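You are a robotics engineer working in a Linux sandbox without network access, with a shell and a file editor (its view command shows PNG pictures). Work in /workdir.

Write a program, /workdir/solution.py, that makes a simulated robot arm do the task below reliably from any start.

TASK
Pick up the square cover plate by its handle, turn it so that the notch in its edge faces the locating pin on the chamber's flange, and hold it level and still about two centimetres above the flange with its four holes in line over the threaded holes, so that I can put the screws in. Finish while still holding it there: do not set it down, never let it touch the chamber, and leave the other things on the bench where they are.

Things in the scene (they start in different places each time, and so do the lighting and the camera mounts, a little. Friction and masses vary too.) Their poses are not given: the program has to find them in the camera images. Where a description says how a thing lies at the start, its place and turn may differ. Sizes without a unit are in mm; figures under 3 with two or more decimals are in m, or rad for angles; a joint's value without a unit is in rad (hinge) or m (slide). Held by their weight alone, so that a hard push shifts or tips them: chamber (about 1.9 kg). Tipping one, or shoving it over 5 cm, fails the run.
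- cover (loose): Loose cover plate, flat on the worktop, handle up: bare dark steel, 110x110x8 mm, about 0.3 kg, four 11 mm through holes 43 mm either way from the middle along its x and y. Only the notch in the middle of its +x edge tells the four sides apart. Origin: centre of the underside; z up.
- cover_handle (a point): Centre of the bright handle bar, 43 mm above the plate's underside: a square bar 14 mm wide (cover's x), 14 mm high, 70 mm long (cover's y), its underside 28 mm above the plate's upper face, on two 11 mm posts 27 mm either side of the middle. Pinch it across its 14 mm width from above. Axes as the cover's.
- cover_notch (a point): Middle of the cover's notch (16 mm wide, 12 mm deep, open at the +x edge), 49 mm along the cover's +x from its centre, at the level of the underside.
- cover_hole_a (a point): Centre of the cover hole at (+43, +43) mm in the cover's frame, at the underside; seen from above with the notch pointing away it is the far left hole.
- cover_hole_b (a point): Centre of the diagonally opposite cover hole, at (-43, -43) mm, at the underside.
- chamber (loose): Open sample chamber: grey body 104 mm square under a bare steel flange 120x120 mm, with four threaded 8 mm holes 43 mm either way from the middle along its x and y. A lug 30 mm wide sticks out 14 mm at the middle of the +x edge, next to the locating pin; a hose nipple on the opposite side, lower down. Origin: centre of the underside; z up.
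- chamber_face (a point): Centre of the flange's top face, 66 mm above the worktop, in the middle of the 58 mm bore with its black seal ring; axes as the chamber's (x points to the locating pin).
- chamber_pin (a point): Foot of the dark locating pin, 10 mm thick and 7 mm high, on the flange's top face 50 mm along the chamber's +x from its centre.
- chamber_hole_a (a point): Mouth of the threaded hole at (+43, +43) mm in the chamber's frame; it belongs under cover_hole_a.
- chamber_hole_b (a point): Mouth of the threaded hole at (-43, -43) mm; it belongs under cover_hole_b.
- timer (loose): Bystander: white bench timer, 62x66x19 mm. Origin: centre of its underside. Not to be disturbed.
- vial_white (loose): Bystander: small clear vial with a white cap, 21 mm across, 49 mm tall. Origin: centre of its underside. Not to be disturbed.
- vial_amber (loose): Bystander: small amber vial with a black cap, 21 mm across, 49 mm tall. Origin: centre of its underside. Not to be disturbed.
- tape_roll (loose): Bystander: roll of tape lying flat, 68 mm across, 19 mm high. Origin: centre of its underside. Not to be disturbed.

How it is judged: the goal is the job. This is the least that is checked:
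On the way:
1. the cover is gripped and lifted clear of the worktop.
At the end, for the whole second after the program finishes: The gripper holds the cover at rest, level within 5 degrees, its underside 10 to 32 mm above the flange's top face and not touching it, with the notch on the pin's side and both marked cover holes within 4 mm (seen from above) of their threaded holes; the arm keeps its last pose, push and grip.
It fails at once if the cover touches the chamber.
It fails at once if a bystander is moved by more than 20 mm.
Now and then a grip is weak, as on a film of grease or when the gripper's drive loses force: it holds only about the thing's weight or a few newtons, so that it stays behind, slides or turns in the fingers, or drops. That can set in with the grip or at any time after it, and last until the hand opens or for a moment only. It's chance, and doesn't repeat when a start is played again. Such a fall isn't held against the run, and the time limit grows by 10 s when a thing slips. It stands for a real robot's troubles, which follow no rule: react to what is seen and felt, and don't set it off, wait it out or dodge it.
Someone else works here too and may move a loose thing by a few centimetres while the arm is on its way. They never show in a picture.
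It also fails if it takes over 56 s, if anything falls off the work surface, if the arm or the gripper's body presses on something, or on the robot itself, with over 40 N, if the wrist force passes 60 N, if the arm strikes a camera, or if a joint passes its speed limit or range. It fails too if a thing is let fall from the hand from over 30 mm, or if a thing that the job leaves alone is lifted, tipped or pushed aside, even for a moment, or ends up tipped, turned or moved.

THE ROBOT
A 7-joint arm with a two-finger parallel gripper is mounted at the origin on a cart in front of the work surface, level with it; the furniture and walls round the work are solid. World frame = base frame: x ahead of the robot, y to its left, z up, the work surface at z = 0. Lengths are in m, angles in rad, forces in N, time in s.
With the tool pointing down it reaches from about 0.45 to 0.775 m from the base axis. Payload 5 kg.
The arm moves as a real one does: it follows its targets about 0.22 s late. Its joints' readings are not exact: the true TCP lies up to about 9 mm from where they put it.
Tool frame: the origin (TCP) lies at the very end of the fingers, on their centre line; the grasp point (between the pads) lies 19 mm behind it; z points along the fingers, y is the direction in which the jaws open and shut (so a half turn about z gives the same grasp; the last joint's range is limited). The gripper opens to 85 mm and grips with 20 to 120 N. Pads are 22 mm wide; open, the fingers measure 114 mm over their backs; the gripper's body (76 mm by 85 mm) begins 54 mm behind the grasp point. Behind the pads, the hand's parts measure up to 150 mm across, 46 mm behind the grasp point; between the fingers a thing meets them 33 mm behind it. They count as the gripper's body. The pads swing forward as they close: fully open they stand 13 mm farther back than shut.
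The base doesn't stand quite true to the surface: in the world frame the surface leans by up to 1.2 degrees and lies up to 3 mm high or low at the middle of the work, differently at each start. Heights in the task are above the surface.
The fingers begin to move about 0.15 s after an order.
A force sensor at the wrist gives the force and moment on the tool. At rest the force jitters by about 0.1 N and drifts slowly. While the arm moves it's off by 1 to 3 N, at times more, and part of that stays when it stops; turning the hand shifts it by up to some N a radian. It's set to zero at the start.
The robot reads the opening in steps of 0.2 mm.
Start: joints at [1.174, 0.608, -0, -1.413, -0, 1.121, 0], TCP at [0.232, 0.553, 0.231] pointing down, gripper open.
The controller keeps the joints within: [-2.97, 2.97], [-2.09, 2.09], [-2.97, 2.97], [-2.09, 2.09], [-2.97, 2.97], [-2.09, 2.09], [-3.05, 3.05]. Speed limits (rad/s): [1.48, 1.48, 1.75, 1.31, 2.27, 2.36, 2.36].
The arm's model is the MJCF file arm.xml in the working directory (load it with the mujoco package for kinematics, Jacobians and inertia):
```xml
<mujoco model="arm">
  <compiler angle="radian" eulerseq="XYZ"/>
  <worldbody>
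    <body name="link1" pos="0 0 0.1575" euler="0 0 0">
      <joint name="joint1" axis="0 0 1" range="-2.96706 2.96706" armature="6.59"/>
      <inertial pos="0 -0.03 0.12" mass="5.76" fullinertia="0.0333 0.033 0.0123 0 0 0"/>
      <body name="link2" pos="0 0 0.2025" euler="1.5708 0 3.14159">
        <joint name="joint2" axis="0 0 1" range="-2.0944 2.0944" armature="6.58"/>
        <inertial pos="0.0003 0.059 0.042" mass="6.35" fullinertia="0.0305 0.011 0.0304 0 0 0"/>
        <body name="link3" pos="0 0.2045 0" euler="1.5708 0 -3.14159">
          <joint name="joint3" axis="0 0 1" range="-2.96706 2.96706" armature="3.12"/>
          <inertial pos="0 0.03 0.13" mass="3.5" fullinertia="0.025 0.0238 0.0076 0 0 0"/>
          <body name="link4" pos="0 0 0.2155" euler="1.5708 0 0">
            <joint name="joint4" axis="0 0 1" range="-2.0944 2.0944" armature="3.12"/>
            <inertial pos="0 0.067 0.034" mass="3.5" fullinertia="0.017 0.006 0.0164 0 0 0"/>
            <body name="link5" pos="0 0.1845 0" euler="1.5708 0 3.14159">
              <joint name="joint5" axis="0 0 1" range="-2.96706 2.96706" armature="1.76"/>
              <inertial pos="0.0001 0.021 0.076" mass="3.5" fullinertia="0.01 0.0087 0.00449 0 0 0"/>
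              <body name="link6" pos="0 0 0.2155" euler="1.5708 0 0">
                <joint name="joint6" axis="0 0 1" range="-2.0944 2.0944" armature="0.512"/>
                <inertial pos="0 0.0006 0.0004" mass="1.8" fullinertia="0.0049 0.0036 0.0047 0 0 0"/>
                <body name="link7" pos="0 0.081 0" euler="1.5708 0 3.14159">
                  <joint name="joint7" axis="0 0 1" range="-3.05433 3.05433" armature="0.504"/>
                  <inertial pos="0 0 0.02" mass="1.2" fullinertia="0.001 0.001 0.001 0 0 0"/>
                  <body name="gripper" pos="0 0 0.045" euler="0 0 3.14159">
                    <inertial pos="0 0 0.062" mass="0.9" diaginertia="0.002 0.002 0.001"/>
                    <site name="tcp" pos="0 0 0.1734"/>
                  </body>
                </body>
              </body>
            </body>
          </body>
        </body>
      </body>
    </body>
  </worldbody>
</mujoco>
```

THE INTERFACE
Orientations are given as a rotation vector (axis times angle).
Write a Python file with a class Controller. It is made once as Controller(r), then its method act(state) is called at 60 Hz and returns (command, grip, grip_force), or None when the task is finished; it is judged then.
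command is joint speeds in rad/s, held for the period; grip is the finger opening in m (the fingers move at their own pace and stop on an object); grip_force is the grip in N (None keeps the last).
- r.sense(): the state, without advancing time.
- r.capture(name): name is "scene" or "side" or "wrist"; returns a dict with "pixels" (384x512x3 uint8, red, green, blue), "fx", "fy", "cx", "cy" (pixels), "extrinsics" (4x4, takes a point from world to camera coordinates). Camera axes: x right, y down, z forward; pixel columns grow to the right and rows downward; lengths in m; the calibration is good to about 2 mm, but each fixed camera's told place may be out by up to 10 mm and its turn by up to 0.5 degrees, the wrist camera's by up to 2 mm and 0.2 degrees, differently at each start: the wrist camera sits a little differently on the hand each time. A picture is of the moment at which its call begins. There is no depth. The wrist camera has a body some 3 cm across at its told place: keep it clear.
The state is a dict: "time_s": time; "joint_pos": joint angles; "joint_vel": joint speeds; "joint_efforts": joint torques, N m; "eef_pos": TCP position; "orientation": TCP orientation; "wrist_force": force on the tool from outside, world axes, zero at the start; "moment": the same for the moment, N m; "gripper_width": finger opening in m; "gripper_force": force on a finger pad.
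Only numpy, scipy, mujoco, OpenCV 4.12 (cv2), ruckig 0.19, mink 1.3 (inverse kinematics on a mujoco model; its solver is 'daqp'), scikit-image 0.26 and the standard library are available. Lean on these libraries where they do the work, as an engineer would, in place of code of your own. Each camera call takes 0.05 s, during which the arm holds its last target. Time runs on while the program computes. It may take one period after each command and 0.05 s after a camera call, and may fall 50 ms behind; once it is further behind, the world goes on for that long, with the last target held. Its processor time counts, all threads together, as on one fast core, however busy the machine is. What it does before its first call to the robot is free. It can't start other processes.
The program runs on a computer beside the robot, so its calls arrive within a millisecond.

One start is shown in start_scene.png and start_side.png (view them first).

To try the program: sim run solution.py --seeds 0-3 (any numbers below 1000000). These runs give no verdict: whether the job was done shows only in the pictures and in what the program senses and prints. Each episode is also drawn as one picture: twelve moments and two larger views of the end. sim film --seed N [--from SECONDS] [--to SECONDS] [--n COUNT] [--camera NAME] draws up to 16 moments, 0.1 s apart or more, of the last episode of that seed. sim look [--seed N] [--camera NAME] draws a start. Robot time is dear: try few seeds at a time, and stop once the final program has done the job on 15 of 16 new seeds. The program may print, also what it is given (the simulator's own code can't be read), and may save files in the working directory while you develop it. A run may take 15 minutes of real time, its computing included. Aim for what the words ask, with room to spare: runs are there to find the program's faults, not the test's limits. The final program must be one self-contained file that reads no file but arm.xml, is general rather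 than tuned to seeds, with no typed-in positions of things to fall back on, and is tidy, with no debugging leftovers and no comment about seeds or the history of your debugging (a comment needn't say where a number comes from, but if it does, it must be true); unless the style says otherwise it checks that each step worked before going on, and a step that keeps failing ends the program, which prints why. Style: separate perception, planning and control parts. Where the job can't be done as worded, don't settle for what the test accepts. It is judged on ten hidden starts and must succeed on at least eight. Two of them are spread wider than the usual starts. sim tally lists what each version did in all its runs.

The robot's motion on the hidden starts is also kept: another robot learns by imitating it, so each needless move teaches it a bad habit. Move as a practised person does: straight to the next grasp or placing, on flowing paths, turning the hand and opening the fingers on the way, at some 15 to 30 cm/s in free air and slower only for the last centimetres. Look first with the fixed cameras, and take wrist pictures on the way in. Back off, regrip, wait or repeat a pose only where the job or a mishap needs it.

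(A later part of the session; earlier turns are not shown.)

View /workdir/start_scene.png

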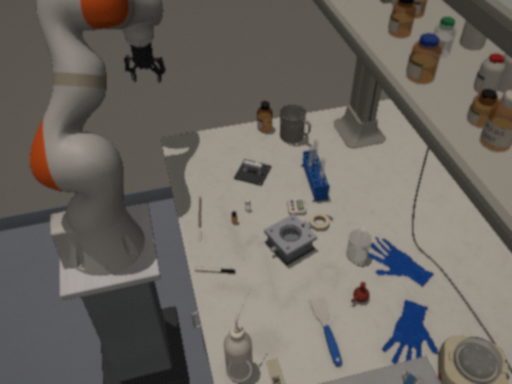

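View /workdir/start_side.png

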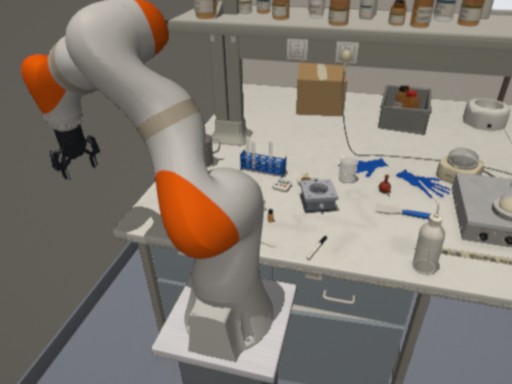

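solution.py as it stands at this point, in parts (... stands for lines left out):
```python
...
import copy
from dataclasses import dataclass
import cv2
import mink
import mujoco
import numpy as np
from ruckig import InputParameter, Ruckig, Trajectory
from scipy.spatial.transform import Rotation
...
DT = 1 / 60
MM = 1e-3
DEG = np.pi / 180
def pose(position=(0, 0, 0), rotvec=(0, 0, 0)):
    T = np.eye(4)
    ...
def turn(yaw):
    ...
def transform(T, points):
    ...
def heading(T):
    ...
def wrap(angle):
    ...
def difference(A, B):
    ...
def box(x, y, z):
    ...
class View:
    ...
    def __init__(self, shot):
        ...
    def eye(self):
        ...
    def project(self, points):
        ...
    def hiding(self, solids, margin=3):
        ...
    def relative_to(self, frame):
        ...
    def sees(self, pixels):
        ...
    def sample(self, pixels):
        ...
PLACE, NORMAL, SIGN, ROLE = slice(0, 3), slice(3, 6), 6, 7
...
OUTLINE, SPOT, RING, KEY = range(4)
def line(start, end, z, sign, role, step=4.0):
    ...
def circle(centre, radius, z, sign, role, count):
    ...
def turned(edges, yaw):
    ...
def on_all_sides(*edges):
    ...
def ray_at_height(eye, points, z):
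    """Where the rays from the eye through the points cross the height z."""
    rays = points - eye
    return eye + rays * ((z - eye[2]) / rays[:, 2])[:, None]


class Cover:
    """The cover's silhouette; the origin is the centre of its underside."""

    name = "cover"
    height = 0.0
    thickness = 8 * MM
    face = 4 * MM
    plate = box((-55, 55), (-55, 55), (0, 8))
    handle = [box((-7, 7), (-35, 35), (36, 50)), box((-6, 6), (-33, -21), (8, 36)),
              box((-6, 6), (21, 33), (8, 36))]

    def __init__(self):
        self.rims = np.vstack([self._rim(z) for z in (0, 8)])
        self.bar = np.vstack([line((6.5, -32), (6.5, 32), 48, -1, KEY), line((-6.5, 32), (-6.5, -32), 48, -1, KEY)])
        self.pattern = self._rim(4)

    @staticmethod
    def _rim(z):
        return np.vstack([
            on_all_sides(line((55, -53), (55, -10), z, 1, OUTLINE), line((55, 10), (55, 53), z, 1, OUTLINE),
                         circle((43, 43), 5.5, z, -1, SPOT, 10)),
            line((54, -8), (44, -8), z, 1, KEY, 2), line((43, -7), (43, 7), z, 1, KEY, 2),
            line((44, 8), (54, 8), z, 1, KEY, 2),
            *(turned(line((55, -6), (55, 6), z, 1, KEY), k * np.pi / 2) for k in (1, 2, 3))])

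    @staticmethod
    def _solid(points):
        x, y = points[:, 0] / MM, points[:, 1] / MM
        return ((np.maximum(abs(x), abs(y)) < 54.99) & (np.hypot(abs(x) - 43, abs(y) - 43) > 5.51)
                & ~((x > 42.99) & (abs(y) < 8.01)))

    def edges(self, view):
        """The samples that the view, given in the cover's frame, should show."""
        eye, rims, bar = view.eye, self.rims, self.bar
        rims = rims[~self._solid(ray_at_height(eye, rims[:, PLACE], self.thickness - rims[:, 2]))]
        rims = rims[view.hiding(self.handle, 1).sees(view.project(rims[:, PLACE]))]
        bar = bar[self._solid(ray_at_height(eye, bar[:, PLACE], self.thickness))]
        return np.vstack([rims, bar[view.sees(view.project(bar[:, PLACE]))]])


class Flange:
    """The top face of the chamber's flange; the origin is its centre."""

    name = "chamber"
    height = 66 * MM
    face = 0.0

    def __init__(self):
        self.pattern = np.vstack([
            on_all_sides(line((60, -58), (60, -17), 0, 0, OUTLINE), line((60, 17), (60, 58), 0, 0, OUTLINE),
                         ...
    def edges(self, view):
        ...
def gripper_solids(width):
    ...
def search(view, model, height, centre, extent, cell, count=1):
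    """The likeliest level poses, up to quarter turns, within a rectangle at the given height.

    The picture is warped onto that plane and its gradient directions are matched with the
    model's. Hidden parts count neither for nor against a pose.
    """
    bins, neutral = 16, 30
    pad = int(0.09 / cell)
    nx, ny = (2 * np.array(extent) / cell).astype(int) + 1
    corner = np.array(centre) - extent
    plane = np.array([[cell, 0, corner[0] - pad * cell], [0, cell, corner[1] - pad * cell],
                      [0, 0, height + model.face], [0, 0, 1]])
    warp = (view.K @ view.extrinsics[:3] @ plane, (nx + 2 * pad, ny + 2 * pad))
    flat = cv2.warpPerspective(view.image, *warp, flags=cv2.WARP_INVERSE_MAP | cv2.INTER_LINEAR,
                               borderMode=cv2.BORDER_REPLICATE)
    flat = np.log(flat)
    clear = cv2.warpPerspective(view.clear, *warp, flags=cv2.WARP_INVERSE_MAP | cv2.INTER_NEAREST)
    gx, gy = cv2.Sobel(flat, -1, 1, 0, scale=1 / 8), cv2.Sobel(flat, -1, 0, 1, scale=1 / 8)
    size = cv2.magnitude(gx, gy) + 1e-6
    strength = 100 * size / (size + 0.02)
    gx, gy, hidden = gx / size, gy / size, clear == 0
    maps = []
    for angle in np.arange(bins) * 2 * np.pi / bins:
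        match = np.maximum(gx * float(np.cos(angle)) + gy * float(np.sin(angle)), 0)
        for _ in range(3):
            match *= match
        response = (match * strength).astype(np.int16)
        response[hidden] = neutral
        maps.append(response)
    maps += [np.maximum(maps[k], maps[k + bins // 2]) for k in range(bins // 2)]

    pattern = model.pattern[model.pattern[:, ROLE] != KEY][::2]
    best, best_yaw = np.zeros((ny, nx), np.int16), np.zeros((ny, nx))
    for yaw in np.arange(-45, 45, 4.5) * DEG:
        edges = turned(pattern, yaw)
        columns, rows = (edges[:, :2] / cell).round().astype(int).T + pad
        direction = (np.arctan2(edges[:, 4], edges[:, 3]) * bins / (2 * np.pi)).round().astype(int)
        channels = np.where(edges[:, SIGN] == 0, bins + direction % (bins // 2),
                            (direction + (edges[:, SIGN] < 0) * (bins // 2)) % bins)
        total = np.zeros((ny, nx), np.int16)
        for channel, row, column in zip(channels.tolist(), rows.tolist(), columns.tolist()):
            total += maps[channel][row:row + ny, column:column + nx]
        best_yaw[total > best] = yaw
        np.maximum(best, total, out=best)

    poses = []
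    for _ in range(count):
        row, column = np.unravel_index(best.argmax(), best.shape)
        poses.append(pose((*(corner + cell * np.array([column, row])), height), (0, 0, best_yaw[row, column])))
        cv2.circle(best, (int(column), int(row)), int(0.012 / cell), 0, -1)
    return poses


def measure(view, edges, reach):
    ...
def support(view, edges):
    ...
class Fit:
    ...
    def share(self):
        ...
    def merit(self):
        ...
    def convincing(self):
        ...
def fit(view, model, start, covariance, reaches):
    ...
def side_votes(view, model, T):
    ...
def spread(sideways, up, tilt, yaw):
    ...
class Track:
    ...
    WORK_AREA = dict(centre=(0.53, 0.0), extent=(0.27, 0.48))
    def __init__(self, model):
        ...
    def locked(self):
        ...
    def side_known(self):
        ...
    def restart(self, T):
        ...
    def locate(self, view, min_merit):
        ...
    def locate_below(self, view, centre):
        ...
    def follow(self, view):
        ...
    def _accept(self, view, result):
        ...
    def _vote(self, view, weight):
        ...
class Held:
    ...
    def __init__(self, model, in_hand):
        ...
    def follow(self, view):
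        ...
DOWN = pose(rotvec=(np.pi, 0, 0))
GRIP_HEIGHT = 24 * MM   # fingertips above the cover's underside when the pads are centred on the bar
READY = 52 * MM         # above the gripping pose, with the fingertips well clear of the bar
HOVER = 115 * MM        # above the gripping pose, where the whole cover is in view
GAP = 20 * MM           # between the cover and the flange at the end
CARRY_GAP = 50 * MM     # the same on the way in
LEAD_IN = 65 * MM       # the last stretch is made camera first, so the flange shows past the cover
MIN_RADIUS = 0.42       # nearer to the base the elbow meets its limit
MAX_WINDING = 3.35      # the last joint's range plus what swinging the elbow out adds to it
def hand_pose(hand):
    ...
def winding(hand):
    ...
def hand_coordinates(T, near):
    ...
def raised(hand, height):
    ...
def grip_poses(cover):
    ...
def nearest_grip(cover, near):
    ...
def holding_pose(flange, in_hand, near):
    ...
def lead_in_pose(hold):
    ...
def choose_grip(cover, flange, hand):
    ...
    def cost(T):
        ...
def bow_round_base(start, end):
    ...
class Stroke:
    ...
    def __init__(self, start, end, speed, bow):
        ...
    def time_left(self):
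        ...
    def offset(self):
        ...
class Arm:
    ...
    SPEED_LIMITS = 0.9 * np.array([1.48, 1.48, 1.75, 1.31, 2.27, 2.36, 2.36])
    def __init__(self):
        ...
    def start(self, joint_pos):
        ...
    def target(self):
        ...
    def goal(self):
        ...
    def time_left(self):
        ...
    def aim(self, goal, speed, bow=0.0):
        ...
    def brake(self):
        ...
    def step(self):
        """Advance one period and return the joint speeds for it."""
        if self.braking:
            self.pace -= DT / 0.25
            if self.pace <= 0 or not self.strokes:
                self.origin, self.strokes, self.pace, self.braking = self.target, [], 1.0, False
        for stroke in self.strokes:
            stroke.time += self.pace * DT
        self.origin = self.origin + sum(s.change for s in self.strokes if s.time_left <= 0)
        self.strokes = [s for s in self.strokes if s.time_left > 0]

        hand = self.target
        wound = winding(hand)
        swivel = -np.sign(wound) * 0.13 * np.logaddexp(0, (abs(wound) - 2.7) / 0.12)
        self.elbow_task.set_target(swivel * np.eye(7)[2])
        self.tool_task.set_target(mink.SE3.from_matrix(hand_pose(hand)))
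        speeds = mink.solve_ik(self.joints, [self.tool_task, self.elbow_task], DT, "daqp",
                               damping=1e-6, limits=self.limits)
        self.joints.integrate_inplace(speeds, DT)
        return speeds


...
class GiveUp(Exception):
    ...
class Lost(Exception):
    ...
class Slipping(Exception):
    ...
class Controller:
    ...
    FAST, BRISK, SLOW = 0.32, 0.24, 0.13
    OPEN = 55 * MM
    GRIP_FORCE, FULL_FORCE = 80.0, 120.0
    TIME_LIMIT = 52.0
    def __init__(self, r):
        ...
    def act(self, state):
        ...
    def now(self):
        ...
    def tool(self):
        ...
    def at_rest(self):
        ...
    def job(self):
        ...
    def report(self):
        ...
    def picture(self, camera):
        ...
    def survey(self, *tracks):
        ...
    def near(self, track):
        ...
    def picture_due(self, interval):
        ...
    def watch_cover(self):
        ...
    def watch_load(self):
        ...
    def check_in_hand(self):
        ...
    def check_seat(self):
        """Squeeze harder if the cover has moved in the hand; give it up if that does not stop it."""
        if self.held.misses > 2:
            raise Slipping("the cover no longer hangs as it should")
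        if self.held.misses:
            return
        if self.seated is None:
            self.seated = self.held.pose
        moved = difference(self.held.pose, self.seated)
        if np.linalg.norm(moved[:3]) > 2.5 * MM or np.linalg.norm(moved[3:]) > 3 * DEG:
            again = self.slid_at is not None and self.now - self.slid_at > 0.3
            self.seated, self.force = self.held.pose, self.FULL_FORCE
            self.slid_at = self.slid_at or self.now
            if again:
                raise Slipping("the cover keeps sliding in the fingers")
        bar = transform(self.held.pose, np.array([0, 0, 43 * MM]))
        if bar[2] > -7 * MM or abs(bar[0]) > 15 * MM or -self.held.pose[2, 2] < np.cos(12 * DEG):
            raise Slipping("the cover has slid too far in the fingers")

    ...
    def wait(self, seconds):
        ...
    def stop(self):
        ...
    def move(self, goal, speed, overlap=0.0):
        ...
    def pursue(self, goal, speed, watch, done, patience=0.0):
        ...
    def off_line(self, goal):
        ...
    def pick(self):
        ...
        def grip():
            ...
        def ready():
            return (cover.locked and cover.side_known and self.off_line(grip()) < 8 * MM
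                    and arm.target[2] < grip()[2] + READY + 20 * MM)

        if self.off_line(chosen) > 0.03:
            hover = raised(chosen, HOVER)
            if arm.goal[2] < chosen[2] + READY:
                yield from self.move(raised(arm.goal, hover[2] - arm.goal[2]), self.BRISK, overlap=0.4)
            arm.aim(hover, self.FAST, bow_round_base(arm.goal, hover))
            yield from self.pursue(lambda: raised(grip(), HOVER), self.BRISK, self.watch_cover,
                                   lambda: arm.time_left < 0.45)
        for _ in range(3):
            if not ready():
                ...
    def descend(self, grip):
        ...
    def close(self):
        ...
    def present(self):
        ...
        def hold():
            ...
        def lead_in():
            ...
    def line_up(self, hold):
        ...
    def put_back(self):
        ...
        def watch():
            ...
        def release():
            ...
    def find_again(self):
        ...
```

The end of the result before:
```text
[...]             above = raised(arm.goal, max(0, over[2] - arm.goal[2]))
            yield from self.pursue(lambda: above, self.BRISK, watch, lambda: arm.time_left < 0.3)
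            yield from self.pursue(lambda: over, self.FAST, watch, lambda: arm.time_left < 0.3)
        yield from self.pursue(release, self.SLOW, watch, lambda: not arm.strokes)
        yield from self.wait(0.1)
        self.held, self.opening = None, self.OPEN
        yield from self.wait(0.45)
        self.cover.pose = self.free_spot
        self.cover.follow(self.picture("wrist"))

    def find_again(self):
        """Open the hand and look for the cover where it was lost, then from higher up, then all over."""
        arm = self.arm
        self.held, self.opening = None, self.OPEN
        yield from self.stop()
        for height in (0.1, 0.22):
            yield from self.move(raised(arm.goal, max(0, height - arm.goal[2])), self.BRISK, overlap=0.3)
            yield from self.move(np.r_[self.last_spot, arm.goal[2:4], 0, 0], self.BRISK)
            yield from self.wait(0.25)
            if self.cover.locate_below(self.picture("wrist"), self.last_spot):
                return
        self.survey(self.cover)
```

```bash
cd /workdir; python - <<'E'
s=open('solution.py').read()
def rep(a,b):
    global s
    assert s.count(a)==1,(s.count(a),a)
    s=s.replace(a,b)
rep('''    height = 0.0
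    thickness = 8 * MM
    face = 4 * MM
''','''    height = 0.0    # of the origin above the bench
    face = 4 * MM   # height of the search pattern above the origin
    thickness = 8 * MM
''')
rep('''    """The top face of the chamber's flange; the origin is its centre."""''','''    """The top face of the chamber's flange; the origin is its centre.

    The radii of the seal ring and of the holes' mouths are as they appear in wrist pictures.
    """''')
rep("        for _ in range(3):\n            match *= match\n","        for _ in range(3):  # the eighth power makes the match selective in direction\n            match *= match\n")
rep("bar[2] > -7 * MM","bar[2] > -6 * MM")
rep("        swivel = -np.sign","        # Swinging the elbow out unwinds the last joint as it nears the end of its range.\n        swivel = -np.sign")
open('solution.py','w').write(s)
E
cat > ends.py <<'E'
import sys,glob,cv2,os,numpy as np
out=[]
for n in sys.argv[1:]:
    f=max(glob.glob(f'pics/film_*_{n}.png'),key=os.path.getmtime);im=cv2.imread(f)
    a=im[675+90:675+400,100:600].copy();b=cv2.resize(im[450:675,900+50:900+231],(249,310));a=np.hstack([a,b]);cv2.putText(a,n,(5,25),0,.9,(0,0,255),2);out.append(a)
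cv2.imwrite('m.png',np.vstack([np.hstack(out[i:i+2]) for i in range(0,len(out),2)]))
E
sim run solution.py --seeds 1000-1007 | grep -v 'printed:'; ls pics | grep _100
```

```text
seed 1000: ran (9.95 s)
  peaks (forces smoothed over 0.04 s; joint_speed as a share of its limit): {'wrist_N': 11.88, 'joint_speed': 0.65}; upsets: ['cover was moved 30 mm at 2.5 s']
    8.6 s: holding the cover 20 mm above the flange, its holes within 0.9 mm as the wrist camera measures it.
seed 1001: ran (8.63 s)
  peaks (forces smoothed over 0.04 s; joint_speed as a share of its limit): {'wrist_N': 12.45, 'joint_speed': 0.44}; upsets: ['cover was moved 31 mm at 1.6 s']
    7.3 s: holding the cover 20 mm above the flange, its holes within 0.4 mm as the wrist camera measures it.
seed 1002: ran (10.48 s)
  peaks (forces smoothed over 0.04 s; joint_speed as a share of its limit): {'wrist_N': 10.34, 'joint_speed': 0.62}
    9.1 s: holding the cover 20 mm above the flange, its holes within 0.5 mm as the wrist camera measures it.
seed 1003: ran (8.55 s)
  peaks (forces smoothed over 0.04 s; joint_speed as a share of its limit): {'wrist_N': 11.24, 'joint_speed': 0.43}; upsets: ['cover was moved 34 mm at 1.3 s']
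    7.2 s: holding the cover 21 mm above the flange, its holes within 0.7 mm as the wrist camera measures it.
seed 1004: ran (9.05 s)
  peaks (forces smoothed over 0.04 s; joint_speed as a share of its limit): {'wrist_N': 9.44, 'joint_speed': 0.41}; upsets: ['cover was moved 32 mm at 1.3 s']
    7.7 s: holding the cover 20 mm above the flange, its holes within 1.0 mm as the wrist camera measures it.
seed 1005: ran (9.68 s)
  peaks (forces smoothed over 0.04 s; joint_speed as a share of its limit): {'wrist_N': 8.14, 'joint_speed': 0.69}
    8.3 s: holding the cover 20 mm above the flange, its holes within 0.3 mm as the wrist camera measures it.
seed 1006: ran (9.72 s)
  peaks (forces smoothed over 0.04 s; joint_speed as a share of its limit): {'wrist_N': 9.08, 'joint_speed': 0.51}; upsets: ['cover was moved 27 mm at 2.6 s']
    8.4 s: holding the cover 20 mm above the flange, its holes within 0.6 mm as the wrist camera measures it.
seed 1007: ran (10.9 s)
  peaks (forces smoothed over 0.04 s; joint_speed as a share of its limit): {'wrist_N': 14.05, 'joint_speed': 0.65}; upsets: ['cover was moved 19 mm at 2.3 s']
    9.6 s: holding the cover 20 mm above the flange, its holes within 0.6 mm as the wrist camera measures it.
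seed 1000 drawn, picture: /workdir/pics/film_60_1000.png
seed 1001 drawn, picture: /workdir/pics/film_60_1001.png
seed 1002 drawn, picture: /workdir/pics/film_60_1002.png
seed 1003 drawn, picture: /workdir/pics/film_60_1003.png
seed 1004 drawn, picture: /workdir/pics/film_60_1004.png
seed 1005 drawn, picture: /workdir/pics/film_60_1005.png
seed 1006 drawn, picture: /workdir/pics/film_60_1006.png
seed 1007 drawn, picture: /workdir/pics/film_60_1007.png
8 run
film_60_1000.png
film_60_1001.png
film_60_1002.png
film_60_1003.png
film_60_1004.png
film_60_1005.png
film_60_1006.png
film_60_1007.png
```

```bash
cd /workdir; python ends.py $(seq 1000 1007)
```

View /workdir/m.png

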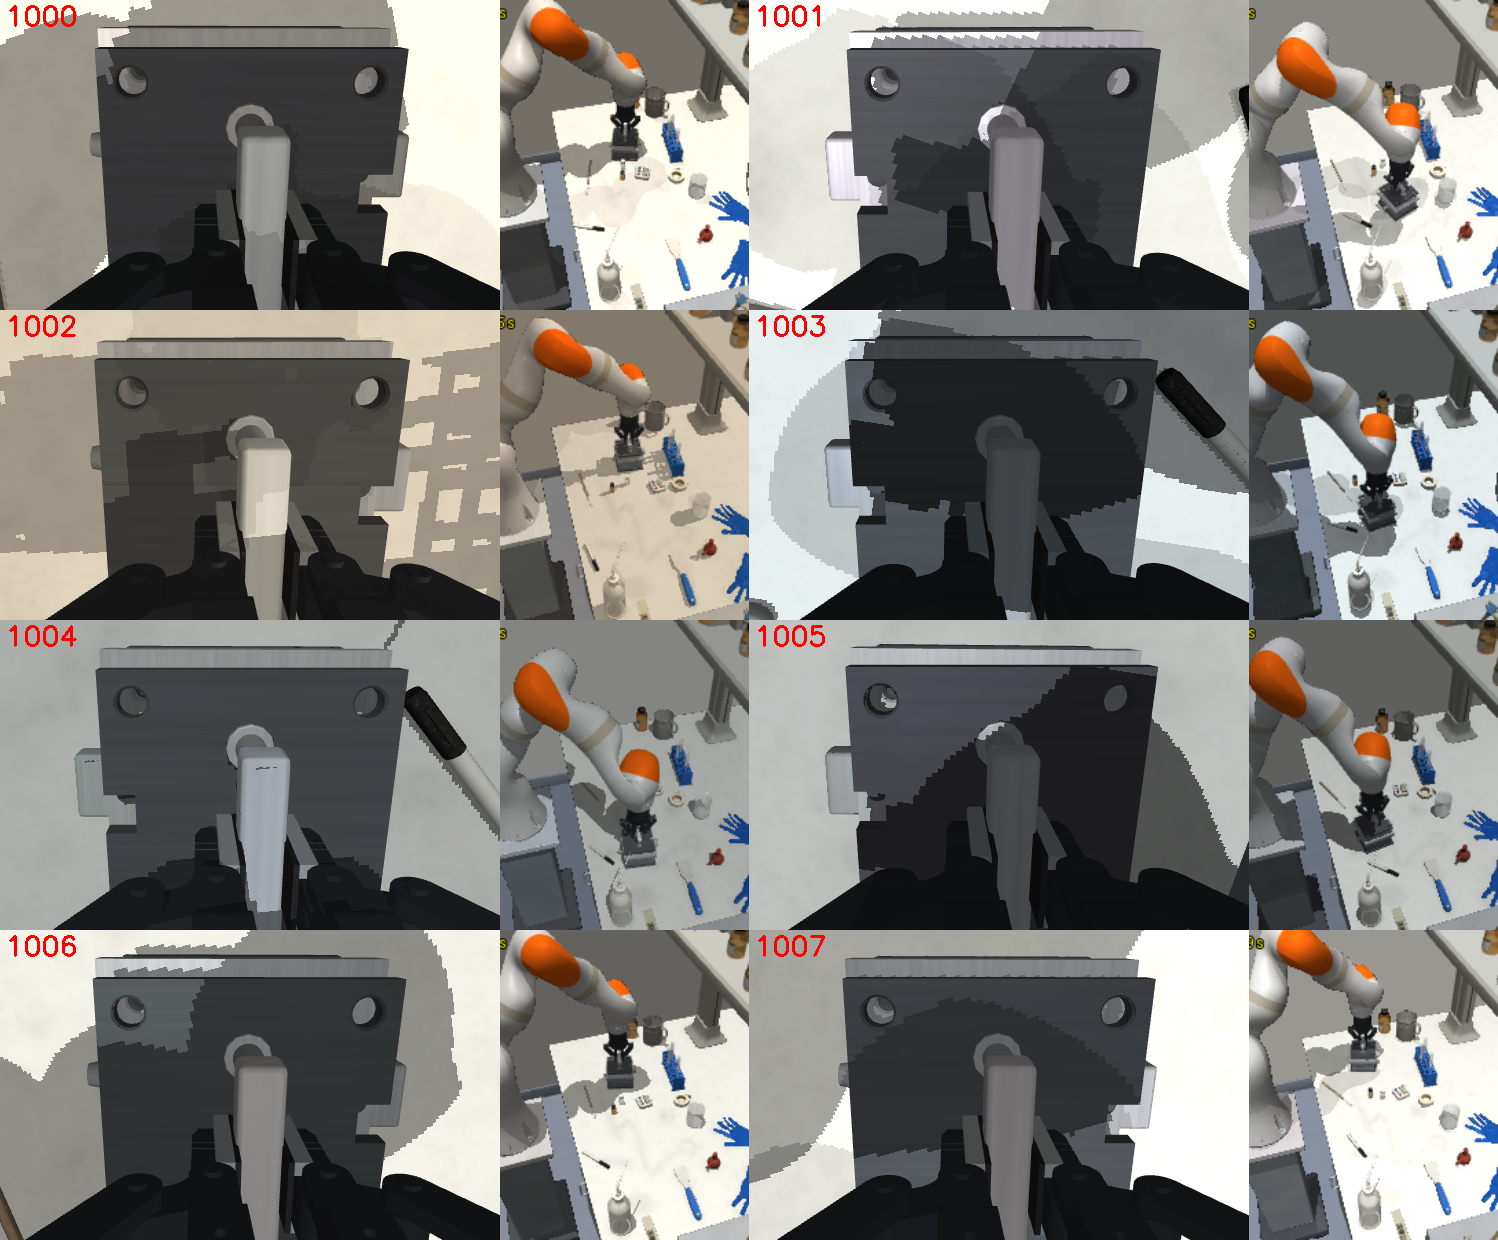

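```bash
cd /workdir; sim run solution.py --seeds 1008-1015 | grep -v 'printed:\|drawn'; python ends.py $(seq 1008 1015); sim tally
```

View /workdir/m.png

```text
seed 1008: ran (9.23 s)
  peaks (forces smoothed over 0.04 s; joint_speed as a share of its limit): {'wrist_N': 14.18, 'joint_speed': 0.5}; upsets: ['cover was moved 19 mm at 2.0 s']
    7.9 s: holding the cover 20 mm above the flange, its holes within 0.8 mm as the wrist camera measures it.
seed 1009: ran (9.51 s, 0.06 s of it while the program computed)
  peaks (forces smoothed over 0.04 s; joint_speed as a share of its limit): {'wrist_N': 10.28, 'joint_speed': 0.6}; upsets: ['cover was moved 32 mm at 1.6 s']
    8.2 s: holding the cover 20 mm above the flange, its holes within 0.8 mm as the wrist camera measures it.
seed 1010: ran (9.28 s)
  peaks (forces smoothed over 0.04 s; joint_speed as a share of its limit): {'wrist_N': 8.99, 'joint_speed': 0.57}
    7.9 s: holding the cover 20 mm above the flange, its holes within 0.6 mm as the wrist camera measures it.
seed 1011: ran (13.25 s)
  peaks (forces smoothed over 0.04 s; joint_speed as a share of its limit): {'wrist_N': 12.9, 'joint_speed': 0.51}; upsets: ['cover was moved 32 mm at 2.8 s']
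    8.9 s: the flange is not where expected; backing off to look.
    11.9 s: holding the cover 20 mm above the flange, its holes within 0.3 mm as the wrist camera measures it.
seed 1012: ran (8.18 s)
  peaks (forces smoothed over 0.04 s; joint_speed as a share of its limit): {'wrist_N': 11.95, 'joint_speed': 0.42}
    6.8 s: holding the cover 20 mm above the flange, its holes within 0.4 mm as the wrist camera measures it.
seed 1013: ran (9.98 s)
  peaks (forces smoothed over 0.04 s; joint_speed as a share of its limit): {'wrist_N': 7.94, 'joint_speed': 0.48}; upsets: ['cover was moved 30 mm at 1.8 s']
    8.6 s: holding the cover 20 mm above the flange, its holes within 0.3 mm as the wrist camera measures it.
seed 1014: ran (10.02 s)
  peaks (forces smoothed over 0.04 s; joint_speed as a share of its limit): {'wrist_N': 9.86, 'joint_speed': 0.6}
    8.7 s: holding the cover 20 mm above the flange, its holes within 0.3 mm as the wrist camera measures it.
seed 1015: ran (13.43 s)
  peaks (forces smoothed over 0.04 s; joint_speed as a share of its limit): {'wrist_N': 14.75, 'joint_speed': 0.62}; upsets: ['cover was moved 29 mm at 2.4 s']
    5.4 s: the cover has slipped out of the fingers; looking for it.
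    12.1 s: holding the cover 20 mm above the flange, its holes within 0.5 mm as the wrist camera measures it.
8 run
versions 1-1: 2 runs
version 2, probe2.py: 1 runs, on seeds 1; peak wrist force 7 N, highest fall 0 mm, largest shift of a thing to be left alone 0 mm
version 3, probe.py: 22 runs, on seeds 2-23; peak wrist force 0 N, highest fall 0 mm, largest shift of a thing to be left alone 0 mm
version 4, dev.py: 1 runs, on seeds 0; peak wrist force 0 N, highest fall 0 mm, largest shift of a thing to be left alone 0 mm
version 5, dev.py: 1 runs, on seeds 0; peak wrist force 10 N, highest fall 0 mm, largest shift of a thing to be left alone 0 mm
version 6, dev.py: 6 runs, on seeds 1-6; peak wrist force 16 N, highest fall 0 mm, largest shift of a thing to be left alone 0 mm
version 7, dev.py: 14 runs, on seeds 7-15,19-23; peak wrist force 14 N, highest fall 0 mm, largest shift of a thing to be left alone 0 mm
version 8, dev.py: 1 runs, on seeds 16; peak wrist force 64 N, highest fall 0 mm, largest shift of a thing to be left alone 0 mm
version 9, dev.py: 1 runs, on seeds 17; peak wrist force 12 N, highest fall 0 mm, largest shift of a thing to be left alone 0 mm
version 10, dev.py: 1 runs, on seeds 6; peak wrist force 11 N, highest fall 63 mm, largest shift of a thing to be left alone 0 mm
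version 11, dev.py: 1 runs, on seeds 16; peak wrist force 10 N, highest fall 1 mm, largest shift of a thing to be left alone 0 mm
version 12, dev.py: 1 runs, on seeds 21; peak wrist force 8 N, highest fall 71 mm, largest shift of a thing to be left alone 1 mm
version 13, solution.py as it stands: 16 runs, on seeds 1000-1015; peak wrist force 15 N, highest fall 0 mm, largest shift of a thing to be left alone 0 mm
```

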